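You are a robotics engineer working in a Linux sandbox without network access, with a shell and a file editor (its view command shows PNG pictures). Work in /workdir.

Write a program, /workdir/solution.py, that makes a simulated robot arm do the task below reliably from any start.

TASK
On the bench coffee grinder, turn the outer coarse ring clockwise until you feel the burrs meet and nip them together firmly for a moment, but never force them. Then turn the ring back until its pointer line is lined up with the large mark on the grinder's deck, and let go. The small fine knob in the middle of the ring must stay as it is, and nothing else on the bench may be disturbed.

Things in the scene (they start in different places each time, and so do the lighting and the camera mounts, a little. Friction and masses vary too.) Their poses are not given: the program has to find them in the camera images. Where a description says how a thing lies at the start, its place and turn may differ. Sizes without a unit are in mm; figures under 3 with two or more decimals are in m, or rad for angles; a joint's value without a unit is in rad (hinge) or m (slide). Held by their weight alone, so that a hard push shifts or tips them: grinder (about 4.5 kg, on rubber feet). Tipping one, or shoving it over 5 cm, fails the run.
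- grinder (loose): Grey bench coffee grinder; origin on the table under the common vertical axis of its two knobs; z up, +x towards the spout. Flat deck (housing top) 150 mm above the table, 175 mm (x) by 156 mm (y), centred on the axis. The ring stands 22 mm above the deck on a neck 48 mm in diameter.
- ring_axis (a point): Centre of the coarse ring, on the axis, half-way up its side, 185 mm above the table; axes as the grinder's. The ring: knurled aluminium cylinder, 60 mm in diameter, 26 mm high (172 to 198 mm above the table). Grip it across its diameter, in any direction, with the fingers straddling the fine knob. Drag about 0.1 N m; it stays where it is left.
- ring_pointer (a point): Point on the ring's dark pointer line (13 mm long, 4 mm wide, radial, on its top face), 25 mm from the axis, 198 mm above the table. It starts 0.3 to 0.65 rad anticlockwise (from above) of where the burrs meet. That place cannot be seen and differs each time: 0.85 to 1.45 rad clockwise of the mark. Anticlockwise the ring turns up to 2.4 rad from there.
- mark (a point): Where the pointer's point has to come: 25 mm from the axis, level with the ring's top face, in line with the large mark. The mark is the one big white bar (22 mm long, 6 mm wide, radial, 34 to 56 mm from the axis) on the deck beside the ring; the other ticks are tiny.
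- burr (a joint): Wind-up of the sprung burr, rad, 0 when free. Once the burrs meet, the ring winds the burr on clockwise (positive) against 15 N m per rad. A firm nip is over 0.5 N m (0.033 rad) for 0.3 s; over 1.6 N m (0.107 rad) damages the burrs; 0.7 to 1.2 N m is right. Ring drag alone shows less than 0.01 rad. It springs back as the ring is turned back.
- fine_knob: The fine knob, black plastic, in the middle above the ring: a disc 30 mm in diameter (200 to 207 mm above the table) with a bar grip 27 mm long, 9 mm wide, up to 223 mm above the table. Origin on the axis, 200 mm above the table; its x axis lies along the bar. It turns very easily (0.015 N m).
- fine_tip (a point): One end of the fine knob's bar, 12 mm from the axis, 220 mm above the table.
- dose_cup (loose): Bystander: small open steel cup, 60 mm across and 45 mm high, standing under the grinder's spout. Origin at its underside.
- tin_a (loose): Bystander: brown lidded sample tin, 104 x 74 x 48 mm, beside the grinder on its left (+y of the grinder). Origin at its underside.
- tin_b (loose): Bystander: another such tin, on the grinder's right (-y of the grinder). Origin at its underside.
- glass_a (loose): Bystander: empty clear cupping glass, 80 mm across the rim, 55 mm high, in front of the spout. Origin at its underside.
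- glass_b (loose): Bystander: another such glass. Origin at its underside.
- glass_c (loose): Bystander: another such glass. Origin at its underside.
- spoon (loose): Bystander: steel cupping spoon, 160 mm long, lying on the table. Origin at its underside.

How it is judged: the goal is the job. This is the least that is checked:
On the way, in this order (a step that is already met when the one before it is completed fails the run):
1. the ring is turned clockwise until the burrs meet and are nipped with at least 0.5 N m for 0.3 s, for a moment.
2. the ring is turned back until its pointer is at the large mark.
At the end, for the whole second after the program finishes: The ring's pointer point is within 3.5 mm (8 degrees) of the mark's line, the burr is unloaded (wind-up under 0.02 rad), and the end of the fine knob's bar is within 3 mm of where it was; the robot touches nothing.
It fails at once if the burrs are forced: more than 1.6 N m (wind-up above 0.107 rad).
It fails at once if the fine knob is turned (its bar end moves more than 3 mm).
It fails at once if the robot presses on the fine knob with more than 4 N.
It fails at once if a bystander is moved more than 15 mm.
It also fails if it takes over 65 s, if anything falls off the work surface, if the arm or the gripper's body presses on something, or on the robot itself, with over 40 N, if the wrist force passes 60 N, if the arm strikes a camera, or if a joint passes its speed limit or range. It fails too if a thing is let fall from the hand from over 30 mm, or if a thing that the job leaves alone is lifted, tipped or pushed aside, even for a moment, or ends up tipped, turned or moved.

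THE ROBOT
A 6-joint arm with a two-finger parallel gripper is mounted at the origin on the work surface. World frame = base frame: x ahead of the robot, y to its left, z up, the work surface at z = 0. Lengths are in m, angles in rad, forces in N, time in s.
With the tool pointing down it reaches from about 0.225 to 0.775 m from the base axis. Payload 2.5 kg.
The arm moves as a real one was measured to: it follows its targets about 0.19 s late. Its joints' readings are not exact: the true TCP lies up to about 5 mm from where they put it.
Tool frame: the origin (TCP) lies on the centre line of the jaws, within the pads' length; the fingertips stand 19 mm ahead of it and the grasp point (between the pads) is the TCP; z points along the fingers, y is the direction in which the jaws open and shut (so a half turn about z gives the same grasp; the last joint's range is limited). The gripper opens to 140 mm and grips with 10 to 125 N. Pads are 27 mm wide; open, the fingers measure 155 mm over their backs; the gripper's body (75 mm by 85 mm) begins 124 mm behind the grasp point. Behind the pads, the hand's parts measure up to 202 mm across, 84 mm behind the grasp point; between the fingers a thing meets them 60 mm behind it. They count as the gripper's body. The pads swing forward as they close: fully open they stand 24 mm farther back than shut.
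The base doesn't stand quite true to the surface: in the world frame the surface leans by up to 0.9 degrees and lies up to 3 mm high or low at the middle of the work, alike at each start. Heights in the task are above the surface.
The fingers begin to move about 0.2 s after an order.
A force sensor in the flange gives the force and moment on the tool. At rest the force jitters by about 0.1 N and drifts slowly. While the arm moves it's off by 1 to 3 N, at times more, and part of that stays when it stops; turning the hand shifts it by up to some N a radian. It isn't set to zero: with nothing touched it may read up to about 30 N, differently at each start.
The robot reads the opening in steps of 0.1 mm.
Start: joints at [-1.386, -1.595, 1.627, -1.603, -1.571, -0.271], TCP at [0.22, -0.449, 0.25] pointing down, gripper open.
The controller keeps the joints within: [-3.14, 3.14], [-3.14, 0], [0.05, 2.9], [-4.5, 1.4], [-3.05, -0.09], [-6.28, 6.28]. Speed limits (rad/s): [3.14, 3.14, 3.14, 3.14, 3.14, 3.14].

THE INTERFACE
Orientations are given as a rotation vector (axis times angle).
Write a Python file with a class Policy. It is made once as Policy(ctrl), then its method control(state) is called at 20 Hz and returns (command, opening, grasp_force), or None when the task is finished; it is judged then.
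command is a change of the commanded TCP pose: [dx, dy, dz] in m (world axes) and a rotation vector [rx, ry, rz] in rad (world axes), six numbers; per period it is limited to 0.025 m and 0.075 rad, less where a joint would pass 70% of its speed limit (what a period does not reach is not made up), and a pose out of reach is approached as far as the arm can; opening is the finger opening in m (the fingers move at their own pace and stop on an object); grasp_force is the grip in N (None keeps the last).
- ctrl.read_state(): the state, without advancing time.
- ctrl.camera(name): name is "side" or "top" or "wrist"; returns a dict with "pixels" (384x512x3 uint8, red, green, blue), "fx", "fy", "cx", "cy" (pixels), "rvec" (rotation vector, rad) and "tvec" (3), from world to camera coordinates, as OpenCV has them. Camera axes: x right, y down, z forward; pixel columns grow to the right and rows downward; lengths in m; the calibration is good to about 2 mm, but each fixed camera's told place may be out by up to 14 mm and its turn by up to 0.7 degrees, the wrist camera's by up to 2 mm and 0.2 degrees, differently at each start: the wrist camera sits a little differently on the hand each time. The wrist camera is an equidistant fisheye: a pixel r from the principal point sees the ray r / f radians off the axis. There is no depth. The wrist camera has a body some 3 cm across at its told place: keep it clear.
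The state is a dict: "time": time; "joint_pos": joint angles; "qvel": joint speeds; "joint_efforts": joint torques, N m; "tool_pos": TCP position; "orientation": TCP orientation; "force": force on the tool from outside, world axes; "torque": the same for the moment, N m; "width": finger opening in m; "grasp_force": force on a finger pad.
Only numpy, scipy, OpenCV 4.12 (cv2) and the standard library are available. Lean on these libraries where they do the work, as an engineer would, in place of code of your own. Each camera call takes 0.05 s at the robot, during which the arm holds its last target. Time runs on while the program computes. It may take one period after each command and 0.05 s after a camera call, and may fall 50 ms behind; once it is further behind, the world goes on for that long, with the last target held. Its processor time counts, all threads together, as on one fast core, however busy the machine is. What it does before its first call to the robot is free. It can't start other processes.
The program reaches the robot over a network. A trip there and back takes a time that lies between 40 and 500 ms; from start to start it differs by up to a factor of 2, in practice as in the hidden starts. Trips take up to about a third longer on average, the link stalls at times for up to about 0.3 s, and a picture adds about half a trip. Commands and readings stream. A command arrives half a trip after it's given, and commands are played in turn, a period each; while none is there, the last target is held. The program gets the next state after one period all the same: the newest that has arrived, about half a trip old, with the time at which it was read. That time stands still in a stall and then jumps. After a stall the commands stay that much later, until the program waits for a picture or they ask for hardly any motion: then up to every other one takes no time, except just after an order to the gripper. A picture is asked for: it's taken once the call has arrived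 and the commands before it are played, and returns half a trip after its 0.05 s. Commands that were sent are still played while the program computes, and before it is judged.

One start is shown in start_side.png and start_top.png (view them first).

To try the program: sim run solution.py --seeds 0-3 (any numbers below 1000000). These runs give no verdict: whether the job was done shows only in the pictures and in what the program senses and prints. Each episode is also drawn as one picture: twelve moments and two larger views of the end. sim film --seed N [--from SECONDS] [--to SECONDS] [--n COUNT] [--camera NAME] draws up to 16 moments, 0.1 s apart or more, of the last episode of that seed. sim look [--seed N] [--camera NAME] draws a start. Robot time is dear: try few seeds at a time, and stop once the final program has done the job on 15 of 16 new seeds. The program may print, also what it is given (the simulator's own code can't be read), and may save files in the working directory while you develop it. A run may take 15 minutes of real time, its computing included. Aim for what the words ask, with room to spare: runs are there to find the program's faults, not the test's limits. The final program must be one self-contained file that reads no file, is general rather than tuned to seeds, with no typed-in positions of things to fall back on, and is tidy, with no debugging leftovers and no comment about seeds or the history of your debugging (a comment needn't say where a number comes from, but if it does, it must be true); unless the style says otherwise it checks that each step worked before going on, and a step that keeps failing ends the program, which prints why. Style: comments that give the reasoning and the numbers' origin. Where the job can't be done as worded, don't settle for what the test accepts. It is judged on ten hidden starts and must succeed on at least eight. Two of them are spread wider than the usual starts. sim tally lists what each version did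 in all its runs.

View /workdir/start_side.png

View /workdir/start_top.png

```bash
cd /workdir; ls -la; sim --help; sim run --help; sim look --help; sim film --help; python3 -V; nproc
```

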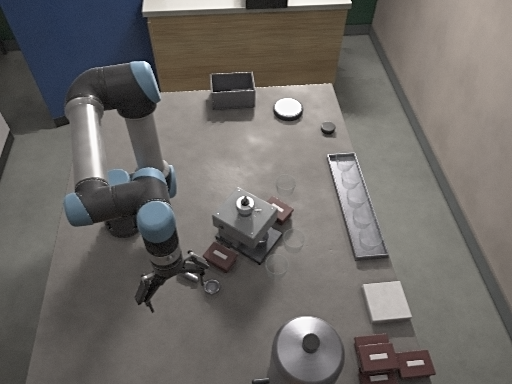

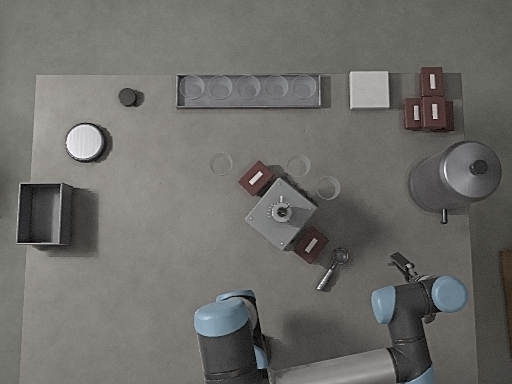

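```text
total 520
drwxr-xr-x  3 agent agent   4096 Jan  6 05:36 .
drwxr-xr-x 23 root  root    4096 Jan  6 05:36 ..
drwxr-xr-x  2 agent agent   4096 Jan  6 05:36 pics
-rw-r--r--  1 agent agent 251366 Jan  1  1970 start_side.png
-rw-r--r--  1 agent agent 265547 Jan  1  1970 start_top.png
usage: sim [-h] {run,look,film,tally} ...

positional arguments:
  {run,look,film,tally}

options:
  -h, --help            show this help message and exit
usage: sim run [-h] [--seeds SEEDS] [--film] program

positional arguments:
  program

options:
  -h, --help     show this help message and exit
  --seeds SEEDS
  --film
usage: sim look [-h] [--seed SEED] [--camera CAMERA]

options:
  -h, --help       show this help message and exit
  --seed SEED
  --camera CAMERA
usage: sim film [-h] [--seed SEED] [--from START] [--to STOP] [--n N]
                [--camera CAMERA]

options:
  -h, --help       show this help message and exit
  --seed SEED
  --from START
  --to STOP
  --n N
  --camera CAMERA
Python 3.13.15
4
```

```bash
cd /workdir; sim look --seed 1 --camera wrist; for s in 1 2 3 4 5 6 7 8; do sim look --seed $s --camera top; done; ls pics; sim tally
```

```text
picture: /workdir/pics/look_1.png
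picture: /workdir/pics/look_2.png
picture: /workdir/pics/look_3.png
picture: /workdir/pics/look_4.png
picture: /workdir/pics/look_5.png
picture: /workdir/pics/look_6.png
picture: /workdir/pics/look_7.png
picture: /workdir/pics/look_8.png
picture: /workdir/pics/look_9.png
look_1.png
look_2.png
look_3.png
look_4.png
look_5.png
look_6.png
look_7.png
look_8.png
look_9.png
no runs yet
```

```bash
cd /workdir; python3 -c "
import cv2,numpy as np
ims=[cv2.imread(f'pics/look_{i}.png') for i in range(1,10)]
print([i.shape for i in ims])
cv2.imwrite('m.png',np.vstack([np.hstack(ims[i:i+3]) for i in (0,3,6)]))"
```

View /workdir/m.png

```text
[(384, 512, 3), (384, 512, 3), (384, 512, 3), (384, 512, 3), (384, 512, 3), (384, 512, 3), (384, 512, 3), (384, 512, 3), (384, 512, 3)]
```

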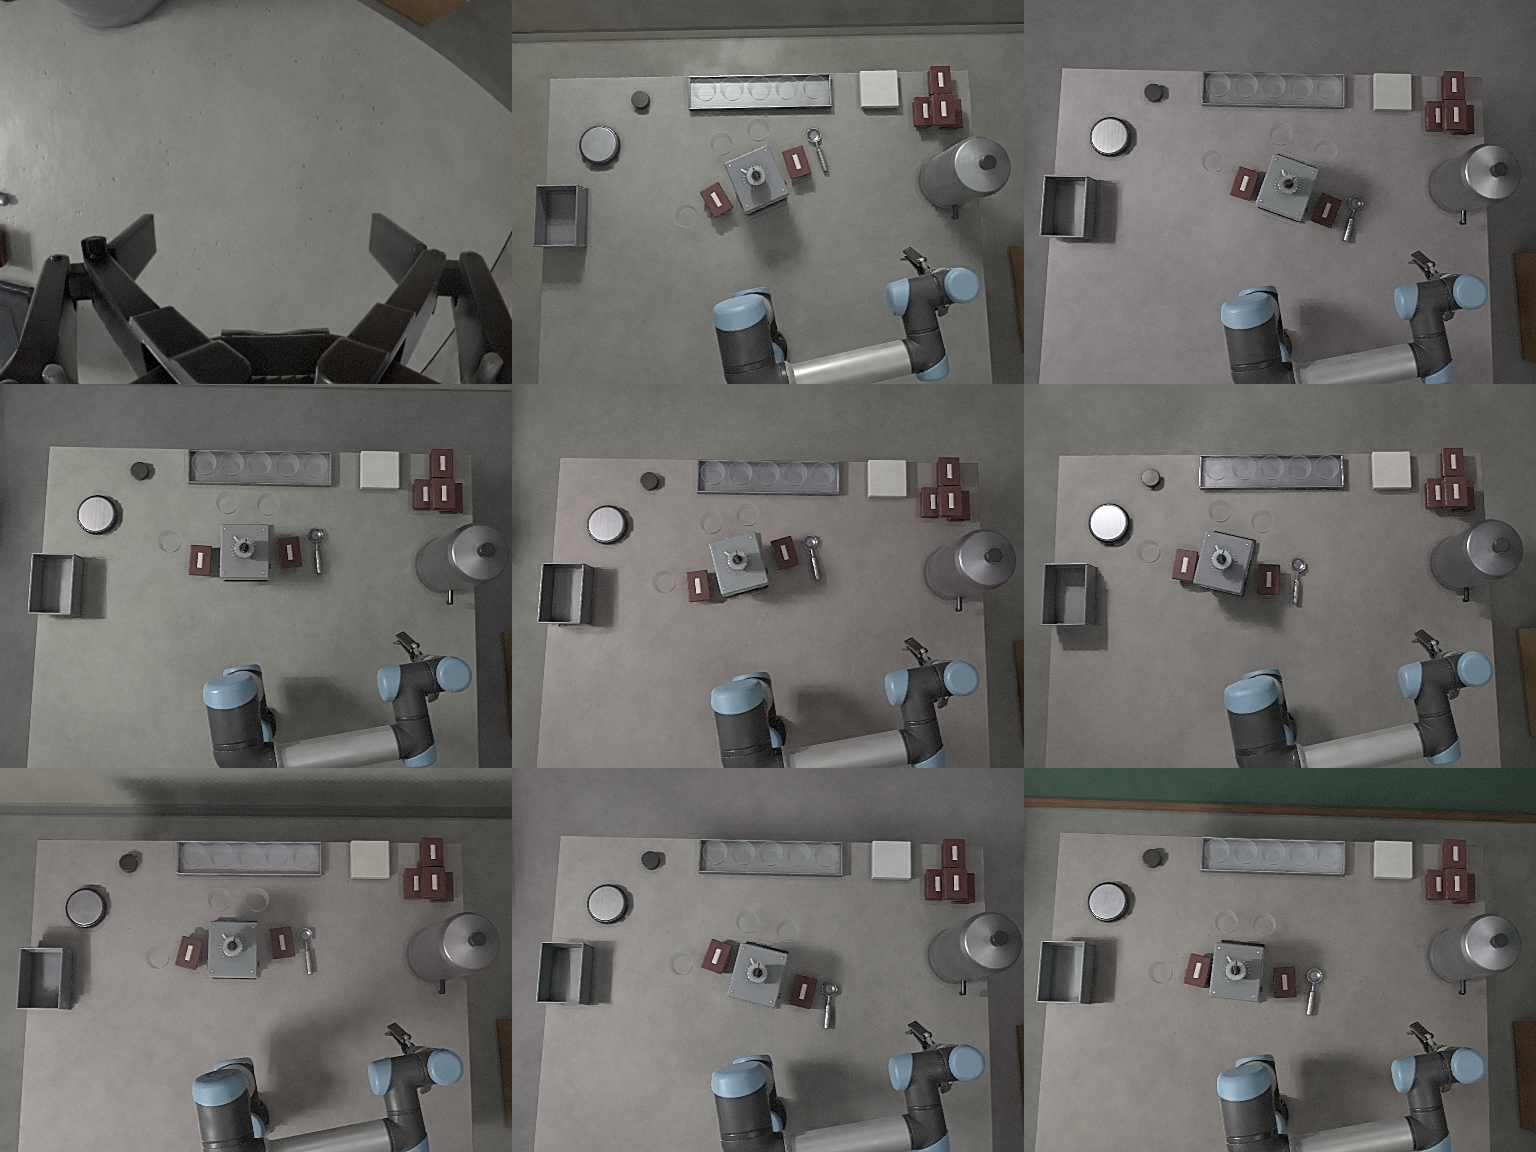

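```bash
cd /workdir; mkdir -p data; cat > probe0.py <<'E'
import numpy as np, pickle, time
from scipy.spatial.transform import Rotation as R
class Policy:
    def __init__(s,c): s.c=c
    def control(s,st):
        print(st)
        d={}
        for n in ('top','side','wrist'):
            d[n]=s.c.camera(n); k=d[n]
            Rm=R.from_rotvec(k['rvec']).as_matrix(); C=-Rm.T@k['tvec']
            print(n,{a:b for a,b in k.items() if a!='pixels'},C, s.c.read_state()['time'])
        Rt=R.from_rotvec(st['orientation']).as_matrix()
        print(Rt, Rt.T@(C-st['tool_pos']), Rt.T@Rm.T)
        pickle.dump(d,open('data/p0_%d.pkl'%(time.time()*1000),'wb'))
        return None
E
sim run probe0.py --seeds 0-1; ls data pics
```

```text
seed 0: ran (1.91 s)
  peaks (forces smoothed over 0.04 s; joint_speed as a share of its limit): {'wrist_N': 0.03, 'joint_speed': 0.0}
  printed:
    {'time': 0.0, 'joint_pos': array([-1.386312, -1.5945  ,  1.627212, -1.6035  , -1.5708  , -0.27132 ]), 'qvel': array([ 0.00089748, -0.00032817, -0.00143529, -0.0012714 , -0.00051204,
           -0.0001594 ]), 'joint_efforts': array([-2.82545344e-01, -2.22349164e+01, -2.37146135e+01, -2.66901370e+00,
           -1.99061001e-02,  8.71207426e-03]), 'tool_pos': array([ 0.2200905 , -0.44895954,  0.25019296]), 'orientation': array([-2.66589758e+00,  1.66209853e+00,  1.30917233e-05]), 'force': array([  3.53246339,   6.4380622 , -10.76134206]), 'torque': array([ 0.20080638, -0.01853505,  0.05585091]), 'grasp_force': 0.0, 'width': 0.139948}
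    top {'fx': 512.3741996402131, 'fy': 512.3741996402131, 'cx': 256.7369241922213, 'cy': 188.4469401605575, 'rvec': array([ 2.13353067, -2.16239718,  0.14095591]), 'tvec': array([-0.0241137 ,  0.53210691,  1.67752556])} [ 0.29818576 -0.03930196  1.7341718 ] 0.15
    side {'fx': 438.83325759986434, 'fy': 438.83325759986434, 'cx': 258.19193231736006, 'cy': 191.585094603462, 'rvec': array([ 2.44953979, -0.15974678,  0.06606602]), 'tvec': array([-0.50725823,  0.11869869,  1.61217406])} [ 0.37126245 -0.98971277  1.32406129] 0.3583
    wrist {'fx': 331.86689983113405, 'fy': 331.86689983113405, 'cx': 253.37242596048435, 'cy': 193.599924618753, 'rvec': array([-0.696702  ,  3.00367908,  0.29580183]), 'tvec': array([0.00702379, 0.46592701, 0.55645285])} [ 0.25512294 -0.50472133  0.4549129 ] 0.5583
    [[ 4.40184667e-01 -8.97907266e-01 -5.13833862e-06]
     [-8.97907266e-01 -4.40184667e-01  7.51168591e-06]
     [-9.00661524e-06  1.30722262e-06 -1.00000000e+00]] [ 0.06548781 -0.00691013 -0.20472054] [[ 7.66660119e-06 -9.80803634e-01 -1.94998029e-01]
     [ 9.99999964e-01  6.00567541e-05 -2.62757947e-04]
     [ 2.69424898e-04 -1.94998019e-01  9.80803599e-01]]
seed 1: ran (1.81 s)
  peaks (forces smoothed over 0.04 s; joint_speed as a share of its limit): {'wrist_N': 0.03, 'joint_speed': 0.0}
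  printed:
    {'time': 0.0, 'joint_pos': array([-1.3863  , -1.5945  ,  1.6272  , -1.603512, -1.5708  , -0.271296]), 'qvel': array([-0.00028987,  0.00050883, -0.00118205, -0.00062826,  0.00279199,
            0.00133877]), 'joint_efforts': array([-2.77821749e-01, -2.22634799e+01, -2.37038326e+01, -2.66577885e+00,
            4.16428638e-03,  2.02835890e-02]), 'tool_pos': array([ 0.22009735, -0.44896472,  0.25020006]), 'orientation': array([ 2.66587880e+00, -1.66210903e+00,  1.23837400e-05]), 'force': array([ 0.86166971, -6.38808778, -2.78171619]), 'torque': array([0.02261557, 0.00971574, 0.0001564 ]), 'grasp_force': 0.0, 'width': 0.139948}
    top {'fx': 512.3741996402131, 'fy': 512.3741996402131, 'cx': 256.7369241922213, 'cy': 188.4469401605575, 'rvec': array([ 2.11744742, -2.1620288 ,  0.13738677]), 'tvec': array([0.00881289, 0.51816573, 1.69215796])} [ 0.27065759 -0.02580584  1.74872825] 0.125
    side {'fx': 438.83325759986434, 'fy': 438.83325759986434, 'cx': 258.19193231736006, 'cy': 191.585094603462, 'rvec': array([ 2.45804825, -0.20780892,  0.05493605]), 'tvec': array([-0.50787629,  0.13737278,  1.61502257])} [ 0.37091748 -0.97631698  1.33952711] 0.3
    wrist {'fx': 331.86689983113405, 'fy': 331.86689983113405, 'cx': 253.37242596048435, 'cy': 193.599924618753, 'rvec': array([-0.69670154,  3.00367917,  0.29580208]), 'tvec': array([0.00702426, 0.46592713, 0.55645206])} [ 0.25512322 -0.50472123  0.45491201] 0.4667
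    [[ 4.40173892e-01 -8.97912549e-01 -7.35594399e-07]
     [-8.97912548e-01 -4.40173892e-01 -1.60810663e-05]
     [ 1.41156018e-05  7.73896500e-06 -1.00000000e+00]] [ 0.06548484 -0.00690602 -0.20471108] [[ 1.93572057e-05 -9.80799093e-01 -1.95020866e-01]
     [ 9.99999962e-01  7.27864001e-05 -2.66800324e-04]
     [ 2.75872383e-04 -1.95020853e-01  9.80799057e-01]]
2 run
data:
p0_1799213843988.pkl
p0_1799213844587.pkl

pics:
look_1.png
look_2.png
look_3.png
look_4.png
look_5.png
look_6.png
look_7.png
look_8.png
look_9.png
```

```bash
cd /workdir; for s in $(seq 9 32); do sim look --seed $s --camera top; done >/dev/null; python3 -c "
import cv2,numpy as np
ims=[cv2.resize(cv2.imread(f'pics/look_{i}.png')[110:270,170:330],None,fx=1.6,fy=1.6,interpolation=cv2.INTER_CUBIC) for i in range(2,34)]
cv2.imwrite('m.png',np.vstack([np.hstack(ims[i:i+8]) for i in (0,8,16,24)]))"
```

View /workdir/m.png

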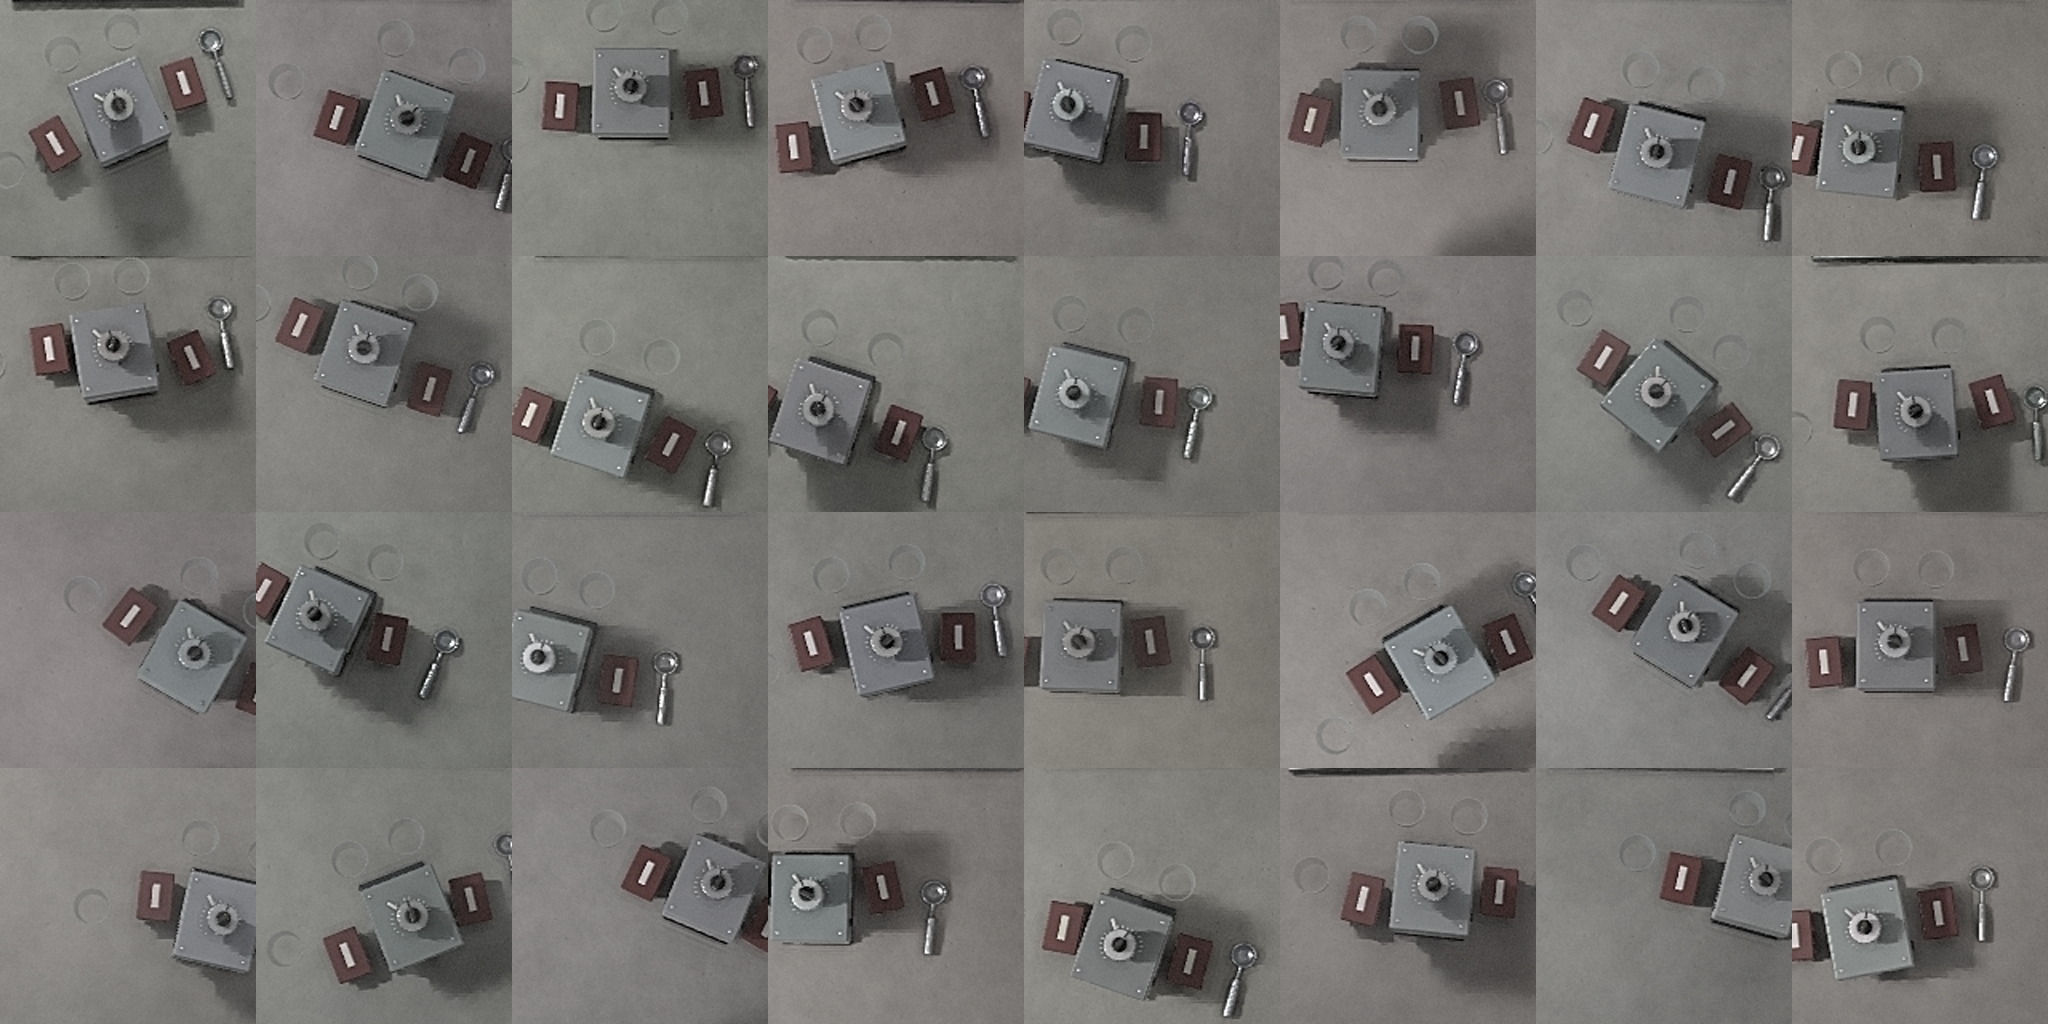

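```bash
cd /workdir; cat > vis0.py <<'E'
import numpy as np, cv2
from scipy.spatial.transform import Rotation as R
def project(cam, pts, fisheye):
    p = pts @ R.from_rotvec(cam['rvec']).as_matrix().T + cam['tvec']
    r = np.hypot(p[...,0],p[...,1])+1e-12
    s = np.arctan2(r,p[...,2])/r if fisheye else 1/p[...,2]
    return (cam['cx']+cam['fx']*s*p[...,0]).astype(np.float32),(cam['cy']+cam['fy']*s*p[...,1]).astype(np.float32)
def plan(cam, centre, z, half, step, fisheye):
    a=np.arange(-round(half/step),round(half/step)+1)*step
    X,Y=np.meshgrid(centre[0]+a,centre[1]+a)
    u,v=project(cam,np.dstack([X,Y,np.full_like(X,z)]),fisheye)
    g=cv2.cvtColor(cam['pixels'],cv2.COLOR_RGB2GRAY).astype(np.float32)
    return cv2.remap(g,u,v,cv2.INTER_LINEAR,borderMode=cv2.BORDER_REPLICATE),X,Y
def knob_score(img,step):
    a=np.arange(-round(.03/step),round(.03/step)+1)*step
    x,y=np.meshgrid(a,a); r=np.hypot(x,y); sec=((np.arctan2(y,x)+np.pi)/(2*np.pi)*6).astype(int)%6
    mean=lambda m: cv2.filter2D(img,-1,(m/m.sum()).astype(np.float32))
    core=mean(r<.012)
    ring=np.min([mean((r>.018)&(r<.028)&(sec==k)) for k in range(6)],axis=0)
    return (ring-core)/(ring+core+20)
def cands(cam):
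    img,X,Y=plan(cam,(.4,0),.2,.5,.003,False)
    s=knob_score(img,.003); d=np.hypot(X,Y)
    s[(d<.225)|(d>.775)]=0
    out=[]
    for _ in range(3):
        i=np.unravel_index(s.argmax(),s.shape); out.append((X[i],Y[i],s[i])); s[np.hypot(X-X[i],Y-Y[i])<.05]=0
    return out
if __name__=='__main__':
    import pickle,glob
    cam=pickle.load(open(sorted(glob.glob('data/p0*'))[0],'rb'))['top']
    for i in range(2,34):
        cam['pixels']=cv2.imread(f'pics/look_{i}.png')[...,::-1].copy()
        print(np.round(cands(cam),3).tolist())
E
python3 vis0.py
```

```text
[[0.538, 0.033, 0.351], [0.247, -0.45, 0.318], [0.583, 0.501, 0.194]]
[[0.508, -0.027, 0.405], [0.229, -0.432, 0.159], [0.484, 0.075, 0.159]]
[[0.574, 0.033, 0.392], [-0.044, -0.426, 0.161], [0.238, -0.459, 0.155]]
[[0.541, 0.09, 0.321], [0.604, 0.468, 0.207], [-0.059, -0.414, 0.167]]
[[0.541, 0.177, 0.413], [0.25, -0.45, 0.193], [0.469, 0.282, 0.146]]
[[0.532, 0.072, 0.312], [0.217, -0.435, 0.18], [0.094, -0.453, 0.118]]
[[0.448, 0.03, 0.392], [0.223, -0.459, 0.195], [0.316, -0.192, 0.194]]
[[0.457, 0.135, 0.372], [0.427, 0.222, 0.235], [0.217, -0.429, 0.192]]
[[0.568, 0.045, 0.396], [0.583, 0.501, 0.23], [0.55, 0.129, 0.218]]
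[[0.565, 0.054, 0.324], [0.286, -0.408, 0.168], [0.238, -0.423, 0.159]]
[[0.418, 0.093, 0.373], [0.598, 0.465, 0.214], [0.397, 0.192, 0.167]]
[[0.448, 0.168, 0.388], [0.232, -0.441, 0.165], [0.091, -0.384, 0.157]]
[[0.475, 0.165, 0.389], [-0.05, -0.414, 0.161], [0.433, 0.261, 0.116]]
[[0.574, 0.15, 0.419], [0.235, -0.432, 0.167], [0.499, -0.096, 0.163]]
[[0.475, 0.033, 0.372], [0.241, -0.459, 0.117], [0.28, -0.12, 0.113]]
[[0.439, 0.027, 0.452], [0.583, 0.468, 0.265], [0.235, -0.465, 0.222]]
[[0.463, -0.108, 0.345], [0.223, -0.459, 0.183], [0.559, -0.114, 0.18]]
[[0.541, 0.147, 0.442], [0.148, -0.501, 0.185], [0.241, -0.447, 0.176]]
[[0.463, 0.21, 0.377], [0.271, -0.414, 0.212], [0.223, -0.429, 0.15]]
[[0.487, 0.033, 0.377], [-0.041, -0.408, 0.167], [0.241, -0.432, 0.156]]
[[0.493, 0.156, 0.289], [0.226, -0.438, 0.219], [0.01, -0.396, 0.176]]
[[0.457, -0.045, 0.397], [0.238, -0.468, 0.191], [0.022, -0.414, 0.179]]
[[0.52, -0.024, 0.359], [0.286, -0.423, 0.19], [0.238, -0.438, 0.178]]
[[0.493, 0.066, 0.33], [0.217, -0.459, 0.195], [0.619, 0.465, 0.189]]
[[0.442, -0.162, 0.358], [0.268, -0.447, 0.168], [-0.014, -0.423, 0.094]]
[[0.454, -0.036, 0.308], [0.274, -0.429, 0.132], [0.226, -0.444, 0.127]]
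[[0.517, -0.132, 0.367], [0.247, -0.453, 0.252], [0.295, -0.438, 0.148]]
[[0.502, 0.189, 0.42], [0.502, 0.267, 0.286], [0.598, 0.471, 0.207]]
[[0.397, 0.081, 0.451], [0.283, -0.456, 0.22], [0.463, -0.012, 0.204]]
[[0.511, -0.033, 0.399], [0.235, -0.459, 0.179], [-0.059, -0.426, 0.164]]
[[0.52, -0.18, 0.385], [-0.065, -0.39, 0.191], [0.214, -0.426, 0.167]]
[[0.433, 0.123, 0.45], [0.454, 0.216, 0.179], [0.256, -0.45, 0.158]]
```

```bash
cd /workdir; (sed '/^if __name__/,$d' vis0.py; cat <<'E'
import pickle,time
def down(yaw): return R.from_euler('z',yaw)*R.from_euler('x',np.pi)
class Policy:
    def __init__(s,c): s.c=c; s.g=None; s.log=[]; s.pics=[]; s.open=.14
    def control(s,st):
        s.st=st; s.log.append(st)
        if s.g is None:
            s.p=st['tool_pos'].copy(); s.r=R.from_rotvec(st['orientation']); s.g=s.run()
        return next(s.g,None)
    def move(s,p,yaw,T):
        p0=s.p.copy(); dr=(down(yaw)*s.r.inv()).as_rotvec(); dp=np.array(p)-p0
        n=int(T*20); u=np.linspace(0,1,n+1); u=np.diff(u*u*(3-2*u))
        for k in u: yield np.r_[dp*k,dr*k],s.open,None
        s.p=np.array(p); s.r=down(yaw)
        for k in range(20): yield np.zeros(6),s.open,None
        s.pics.append((s.c.camera('wrist'),s.st)); print(s.st['time'],s.st['tool_pos']-s.p,s.st['force'],s.st['torque'])
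    def run(s):
        x,y,_=cands(s.c.camera('top'))[0]; print(x,y)
        yield from s.move([x,y,.32],0,3)
        s.open=.1
        yield from s.move([x,y,.26],0,1)
        yield from s.move([x,y,.26],1.2,1.5)
        yield from s.move([x,y,.26],-1.2,2.8)
        yield from s.move([x,y,.23],0,1.5)
        pickle.dump((s.pics,s.log),open('data/p1_%d.pkl'%(time.time()*1000),'wb'))
E
) > probe1.py; sim run probe1.py --seeds 0-2; python3 -c "
import pickle,glob,cv2,numpy as np
rows=[np.hstack([c['pixels'][...,::-1] for c,_ in [pickle.load(open(f,'rb'))[0][k] for k in (0,1,2,4)]]) for f in sorted(glob.glob('data/p1*'))]
cv2.imwrite('m.png',np.vstack(rows))"
```

View /workdir/m.png

```text
seed 0: ran (17.33 s)
  peaks (forces smoothed over 0.04 s; joint_speed as a share of its limit): {'wrist_N': 0.42, 'joint_speed': 0.4}
  printed:
    0.493 -0.009000000000000001
    4.15 [ 9.71346326e-06 -8.67732105e-06  1.03988942e-05] [ -3.1572399    4.55924161 -11.07745999] [0.01379096 0.13066399 0.03287434]
    6.3583 [1.83274888e-06 3.72550074e-06 1.04579779e-05] [ -2.22565188   4.34535852 -11.05299708] [0.05410889 0.1013402  0.04431173]
    9.0583 [ 7.71688592e-06 -4.00140756e-06  4.97319695e-06] [ -2.76379054  -2.19875845 -10.69486892] [-0.13038281  0.0040275   0.04632806]
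    13.0667 [4.59491300e-06 6.94458425e-07 1.53714900e-05] [  4.1876187    6.78596277 -10.59442715] [ 0.22411094 -0.03514176  0.06903402]
    15.775 [ 1.20711962e-05 -1.56476080e-06  8.29244872e-06] [ -2.71503734   4.02070215 -10.9068051 ] [0.03315772 0.10988687 0.03213051]
seed 1: ran (17.12 s)
  peaks (forces smoothed over 0.04 s; joint_speed as a share of its limit): {'wrist_N': 0.47, 'joint_speed': 0.4}
  printed:
    0.538 0.033
    4.125 [-5.10416808e-06  2.20336991e-06  3.40067093e-06] [ 2.41249862 -2.08004334 -3.39147284] [ 0.01045786  0.03985825 -0.02011373]
    6.3 [ 2.74452769e-06  8.63375948e-06 -3.74049121e-06] [ 2.18189482 -2.4141199  -2.48830082] [-0.01328501  0.02566111 -0.02234643]
    8.9667 [-6.43320519e-06  2.45893152e-06 -1.55482659e-05] [-0.83960696  0.76201872 -2.28377907] [-0.03157782  0.02114584  0.02100735]
    12.9417 [ 2.72010980e-06  8.63845482e-06 -8.44442549e-06] [ 0.60008755 -6.40292929 -2.16890655] [ 0.00388664 -0.0064926  -0.00113624]
    15.6083 [-2.79217715e-06  1.45184063e-05  1.45544908e-06] [ 2.41810932 -2.4058335  -2.55347927] [ 0.0085395   0.03819188 -0.02461568]
seed 2: ran (17.42 s)
  peaks (forces smoothed over 0.04 s; joint_speed as a share of its limit): {'wrist_N': 0.42, 'joint_speed': 0.4}
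  printed:
    0.532 -0.051000000000000004
    4.1667 [-3.52579757e-06 -1.36928246e-05  9.13719363e-06] [-0.54998266 -1.56387964 -9.19472045] [ 0.13282409 -0.01707899  0.00690128]
    6.3833 [-2.68595897e-06  9.05293801e-07  1.33145113e-05] [-0.44054752 -0.98338967 -8.60249921] [ 0.13490299 -0.01586516  0.00590095]
    9.1083 [ 4.24231173e-06 -9.91305655e-06  1.74095755e-05] [-1.76544631 -0.66209643 -9.35373084] [ 0.07736844  0.1081439  -0.0291747 ]
    13.1333 [-3.88554739e-06 -4.49699139e-06  8.97748629e-07] [-0.47450501 -2.75363214 -9.08334374] [ 0.05872168 -0.13857326  0.03905817]
    15.85 [ 4.14657460e-06 -8.18798353e-06  1.45263258e-05] [-0.48776579 -0.8039213  -8.73619798] [ 0.13332156 -0.01475181  0.00080153]
seed 0 drawn, picture: /workdir/pics/film_5_0.png
seed 1 drawn, picture: /workdir/pics/film_5_1.png
seed 2 drawn, picture: /workdir/pics/film_5_2.png
3 run
```

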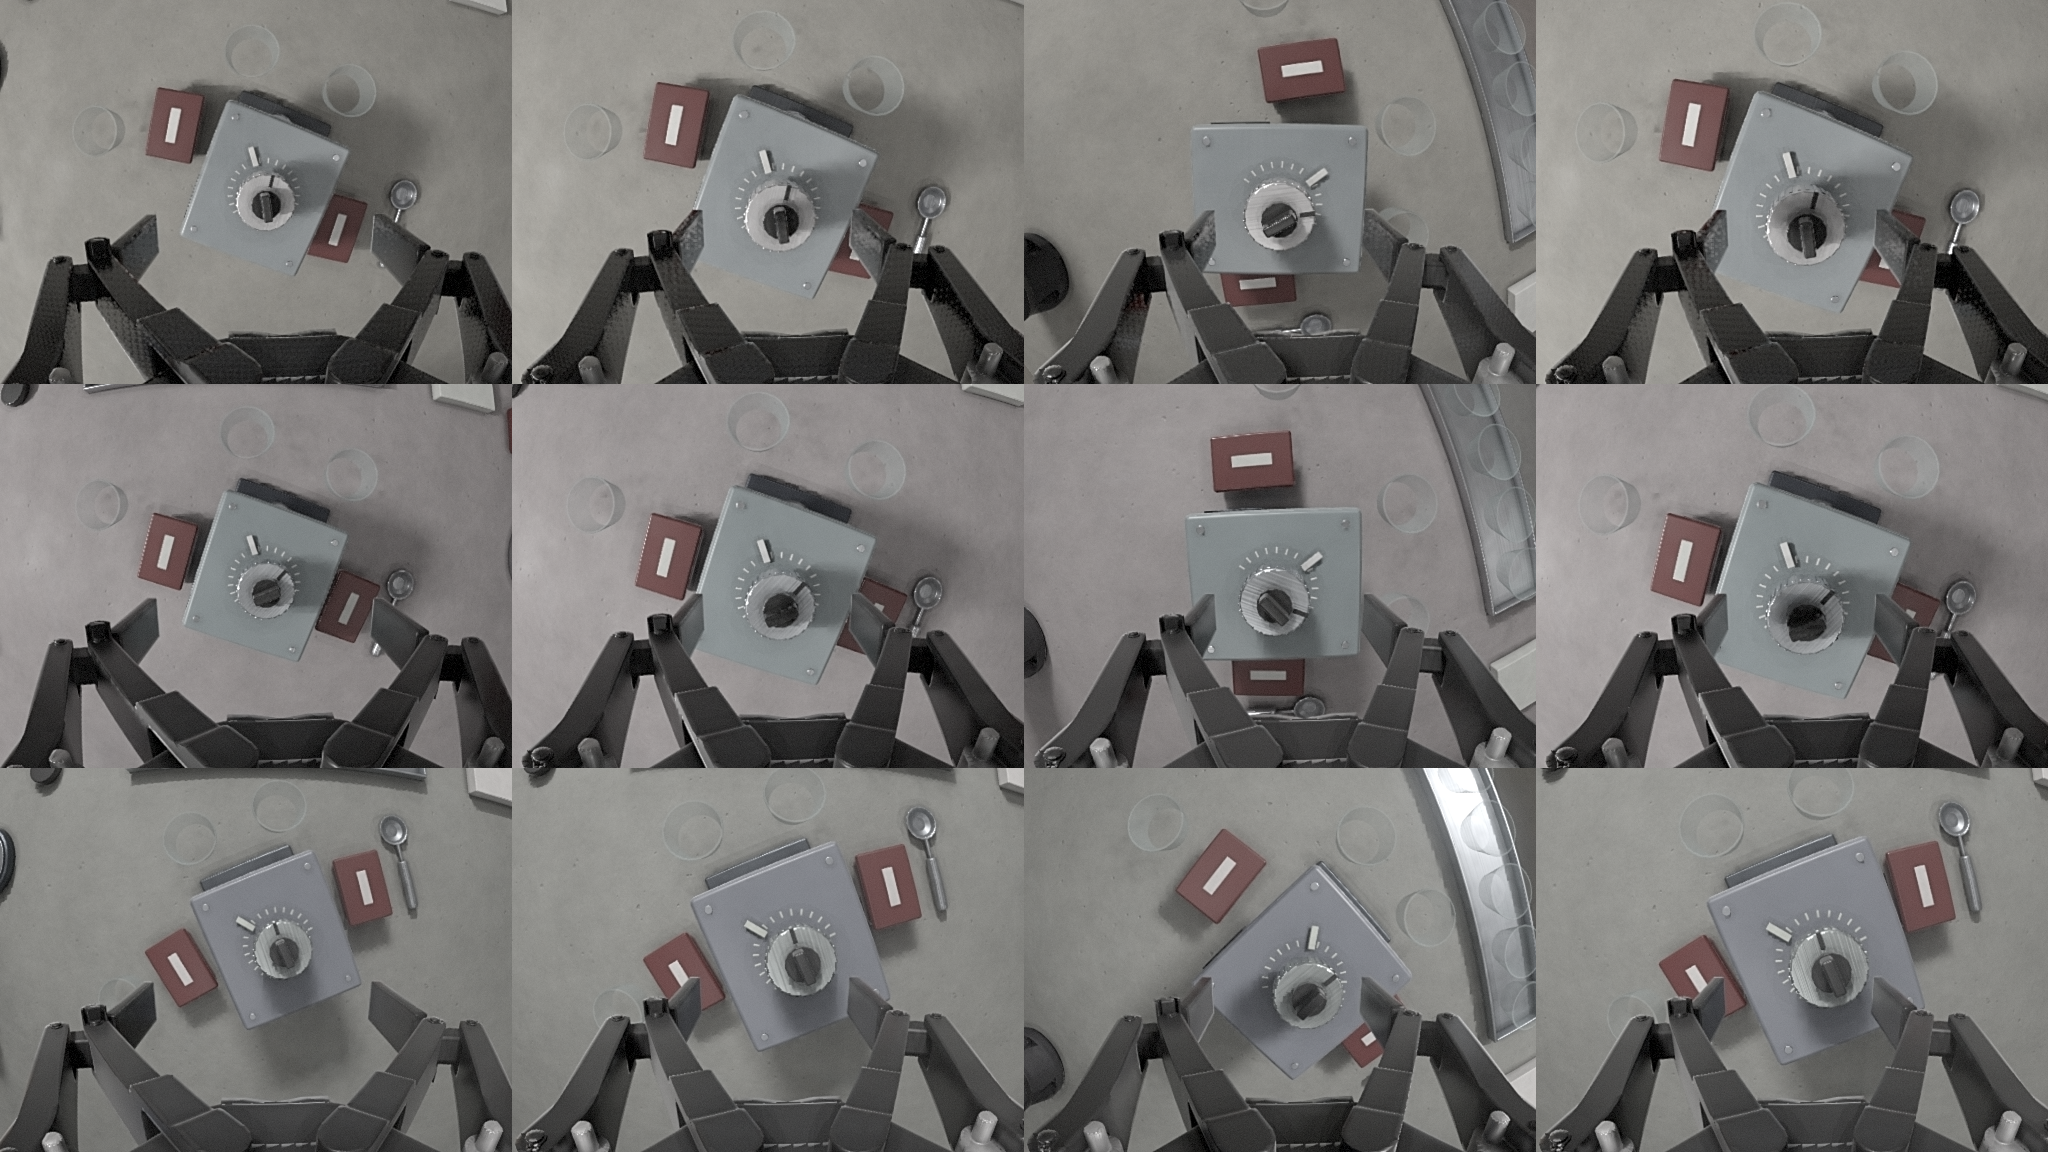

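```bash
cd /workdir; cat > v1.py <<'E'
from vis0 import *
import pickle,glob
rows=[]
for f in sorted(glob.glob('data/p1*')):
    P=pickle.load(open(f,'rb'))[0]; row=[]
    for k,z,h in ((1,.2,.04),(3,.2,.04),(4,.2,.04),(4,.15,.07)):
        c,st=P[k]; im,X,Y=plan(c,st['tool_pos'],z,h,h/250,True); row.append(np.clip(im*1.2,0,255))
    rows.append(np.hstack(row))
cv2.imwrite('m.png',np.vstack(rows))
E
python3 v1.py
```

View /workdir/m.png

```text
[ WARN:0@0.333] global loadsave.cpp:1063 imwrite_ Unsupported depth image for selected encoder is fallbacked to CV_8U.
```

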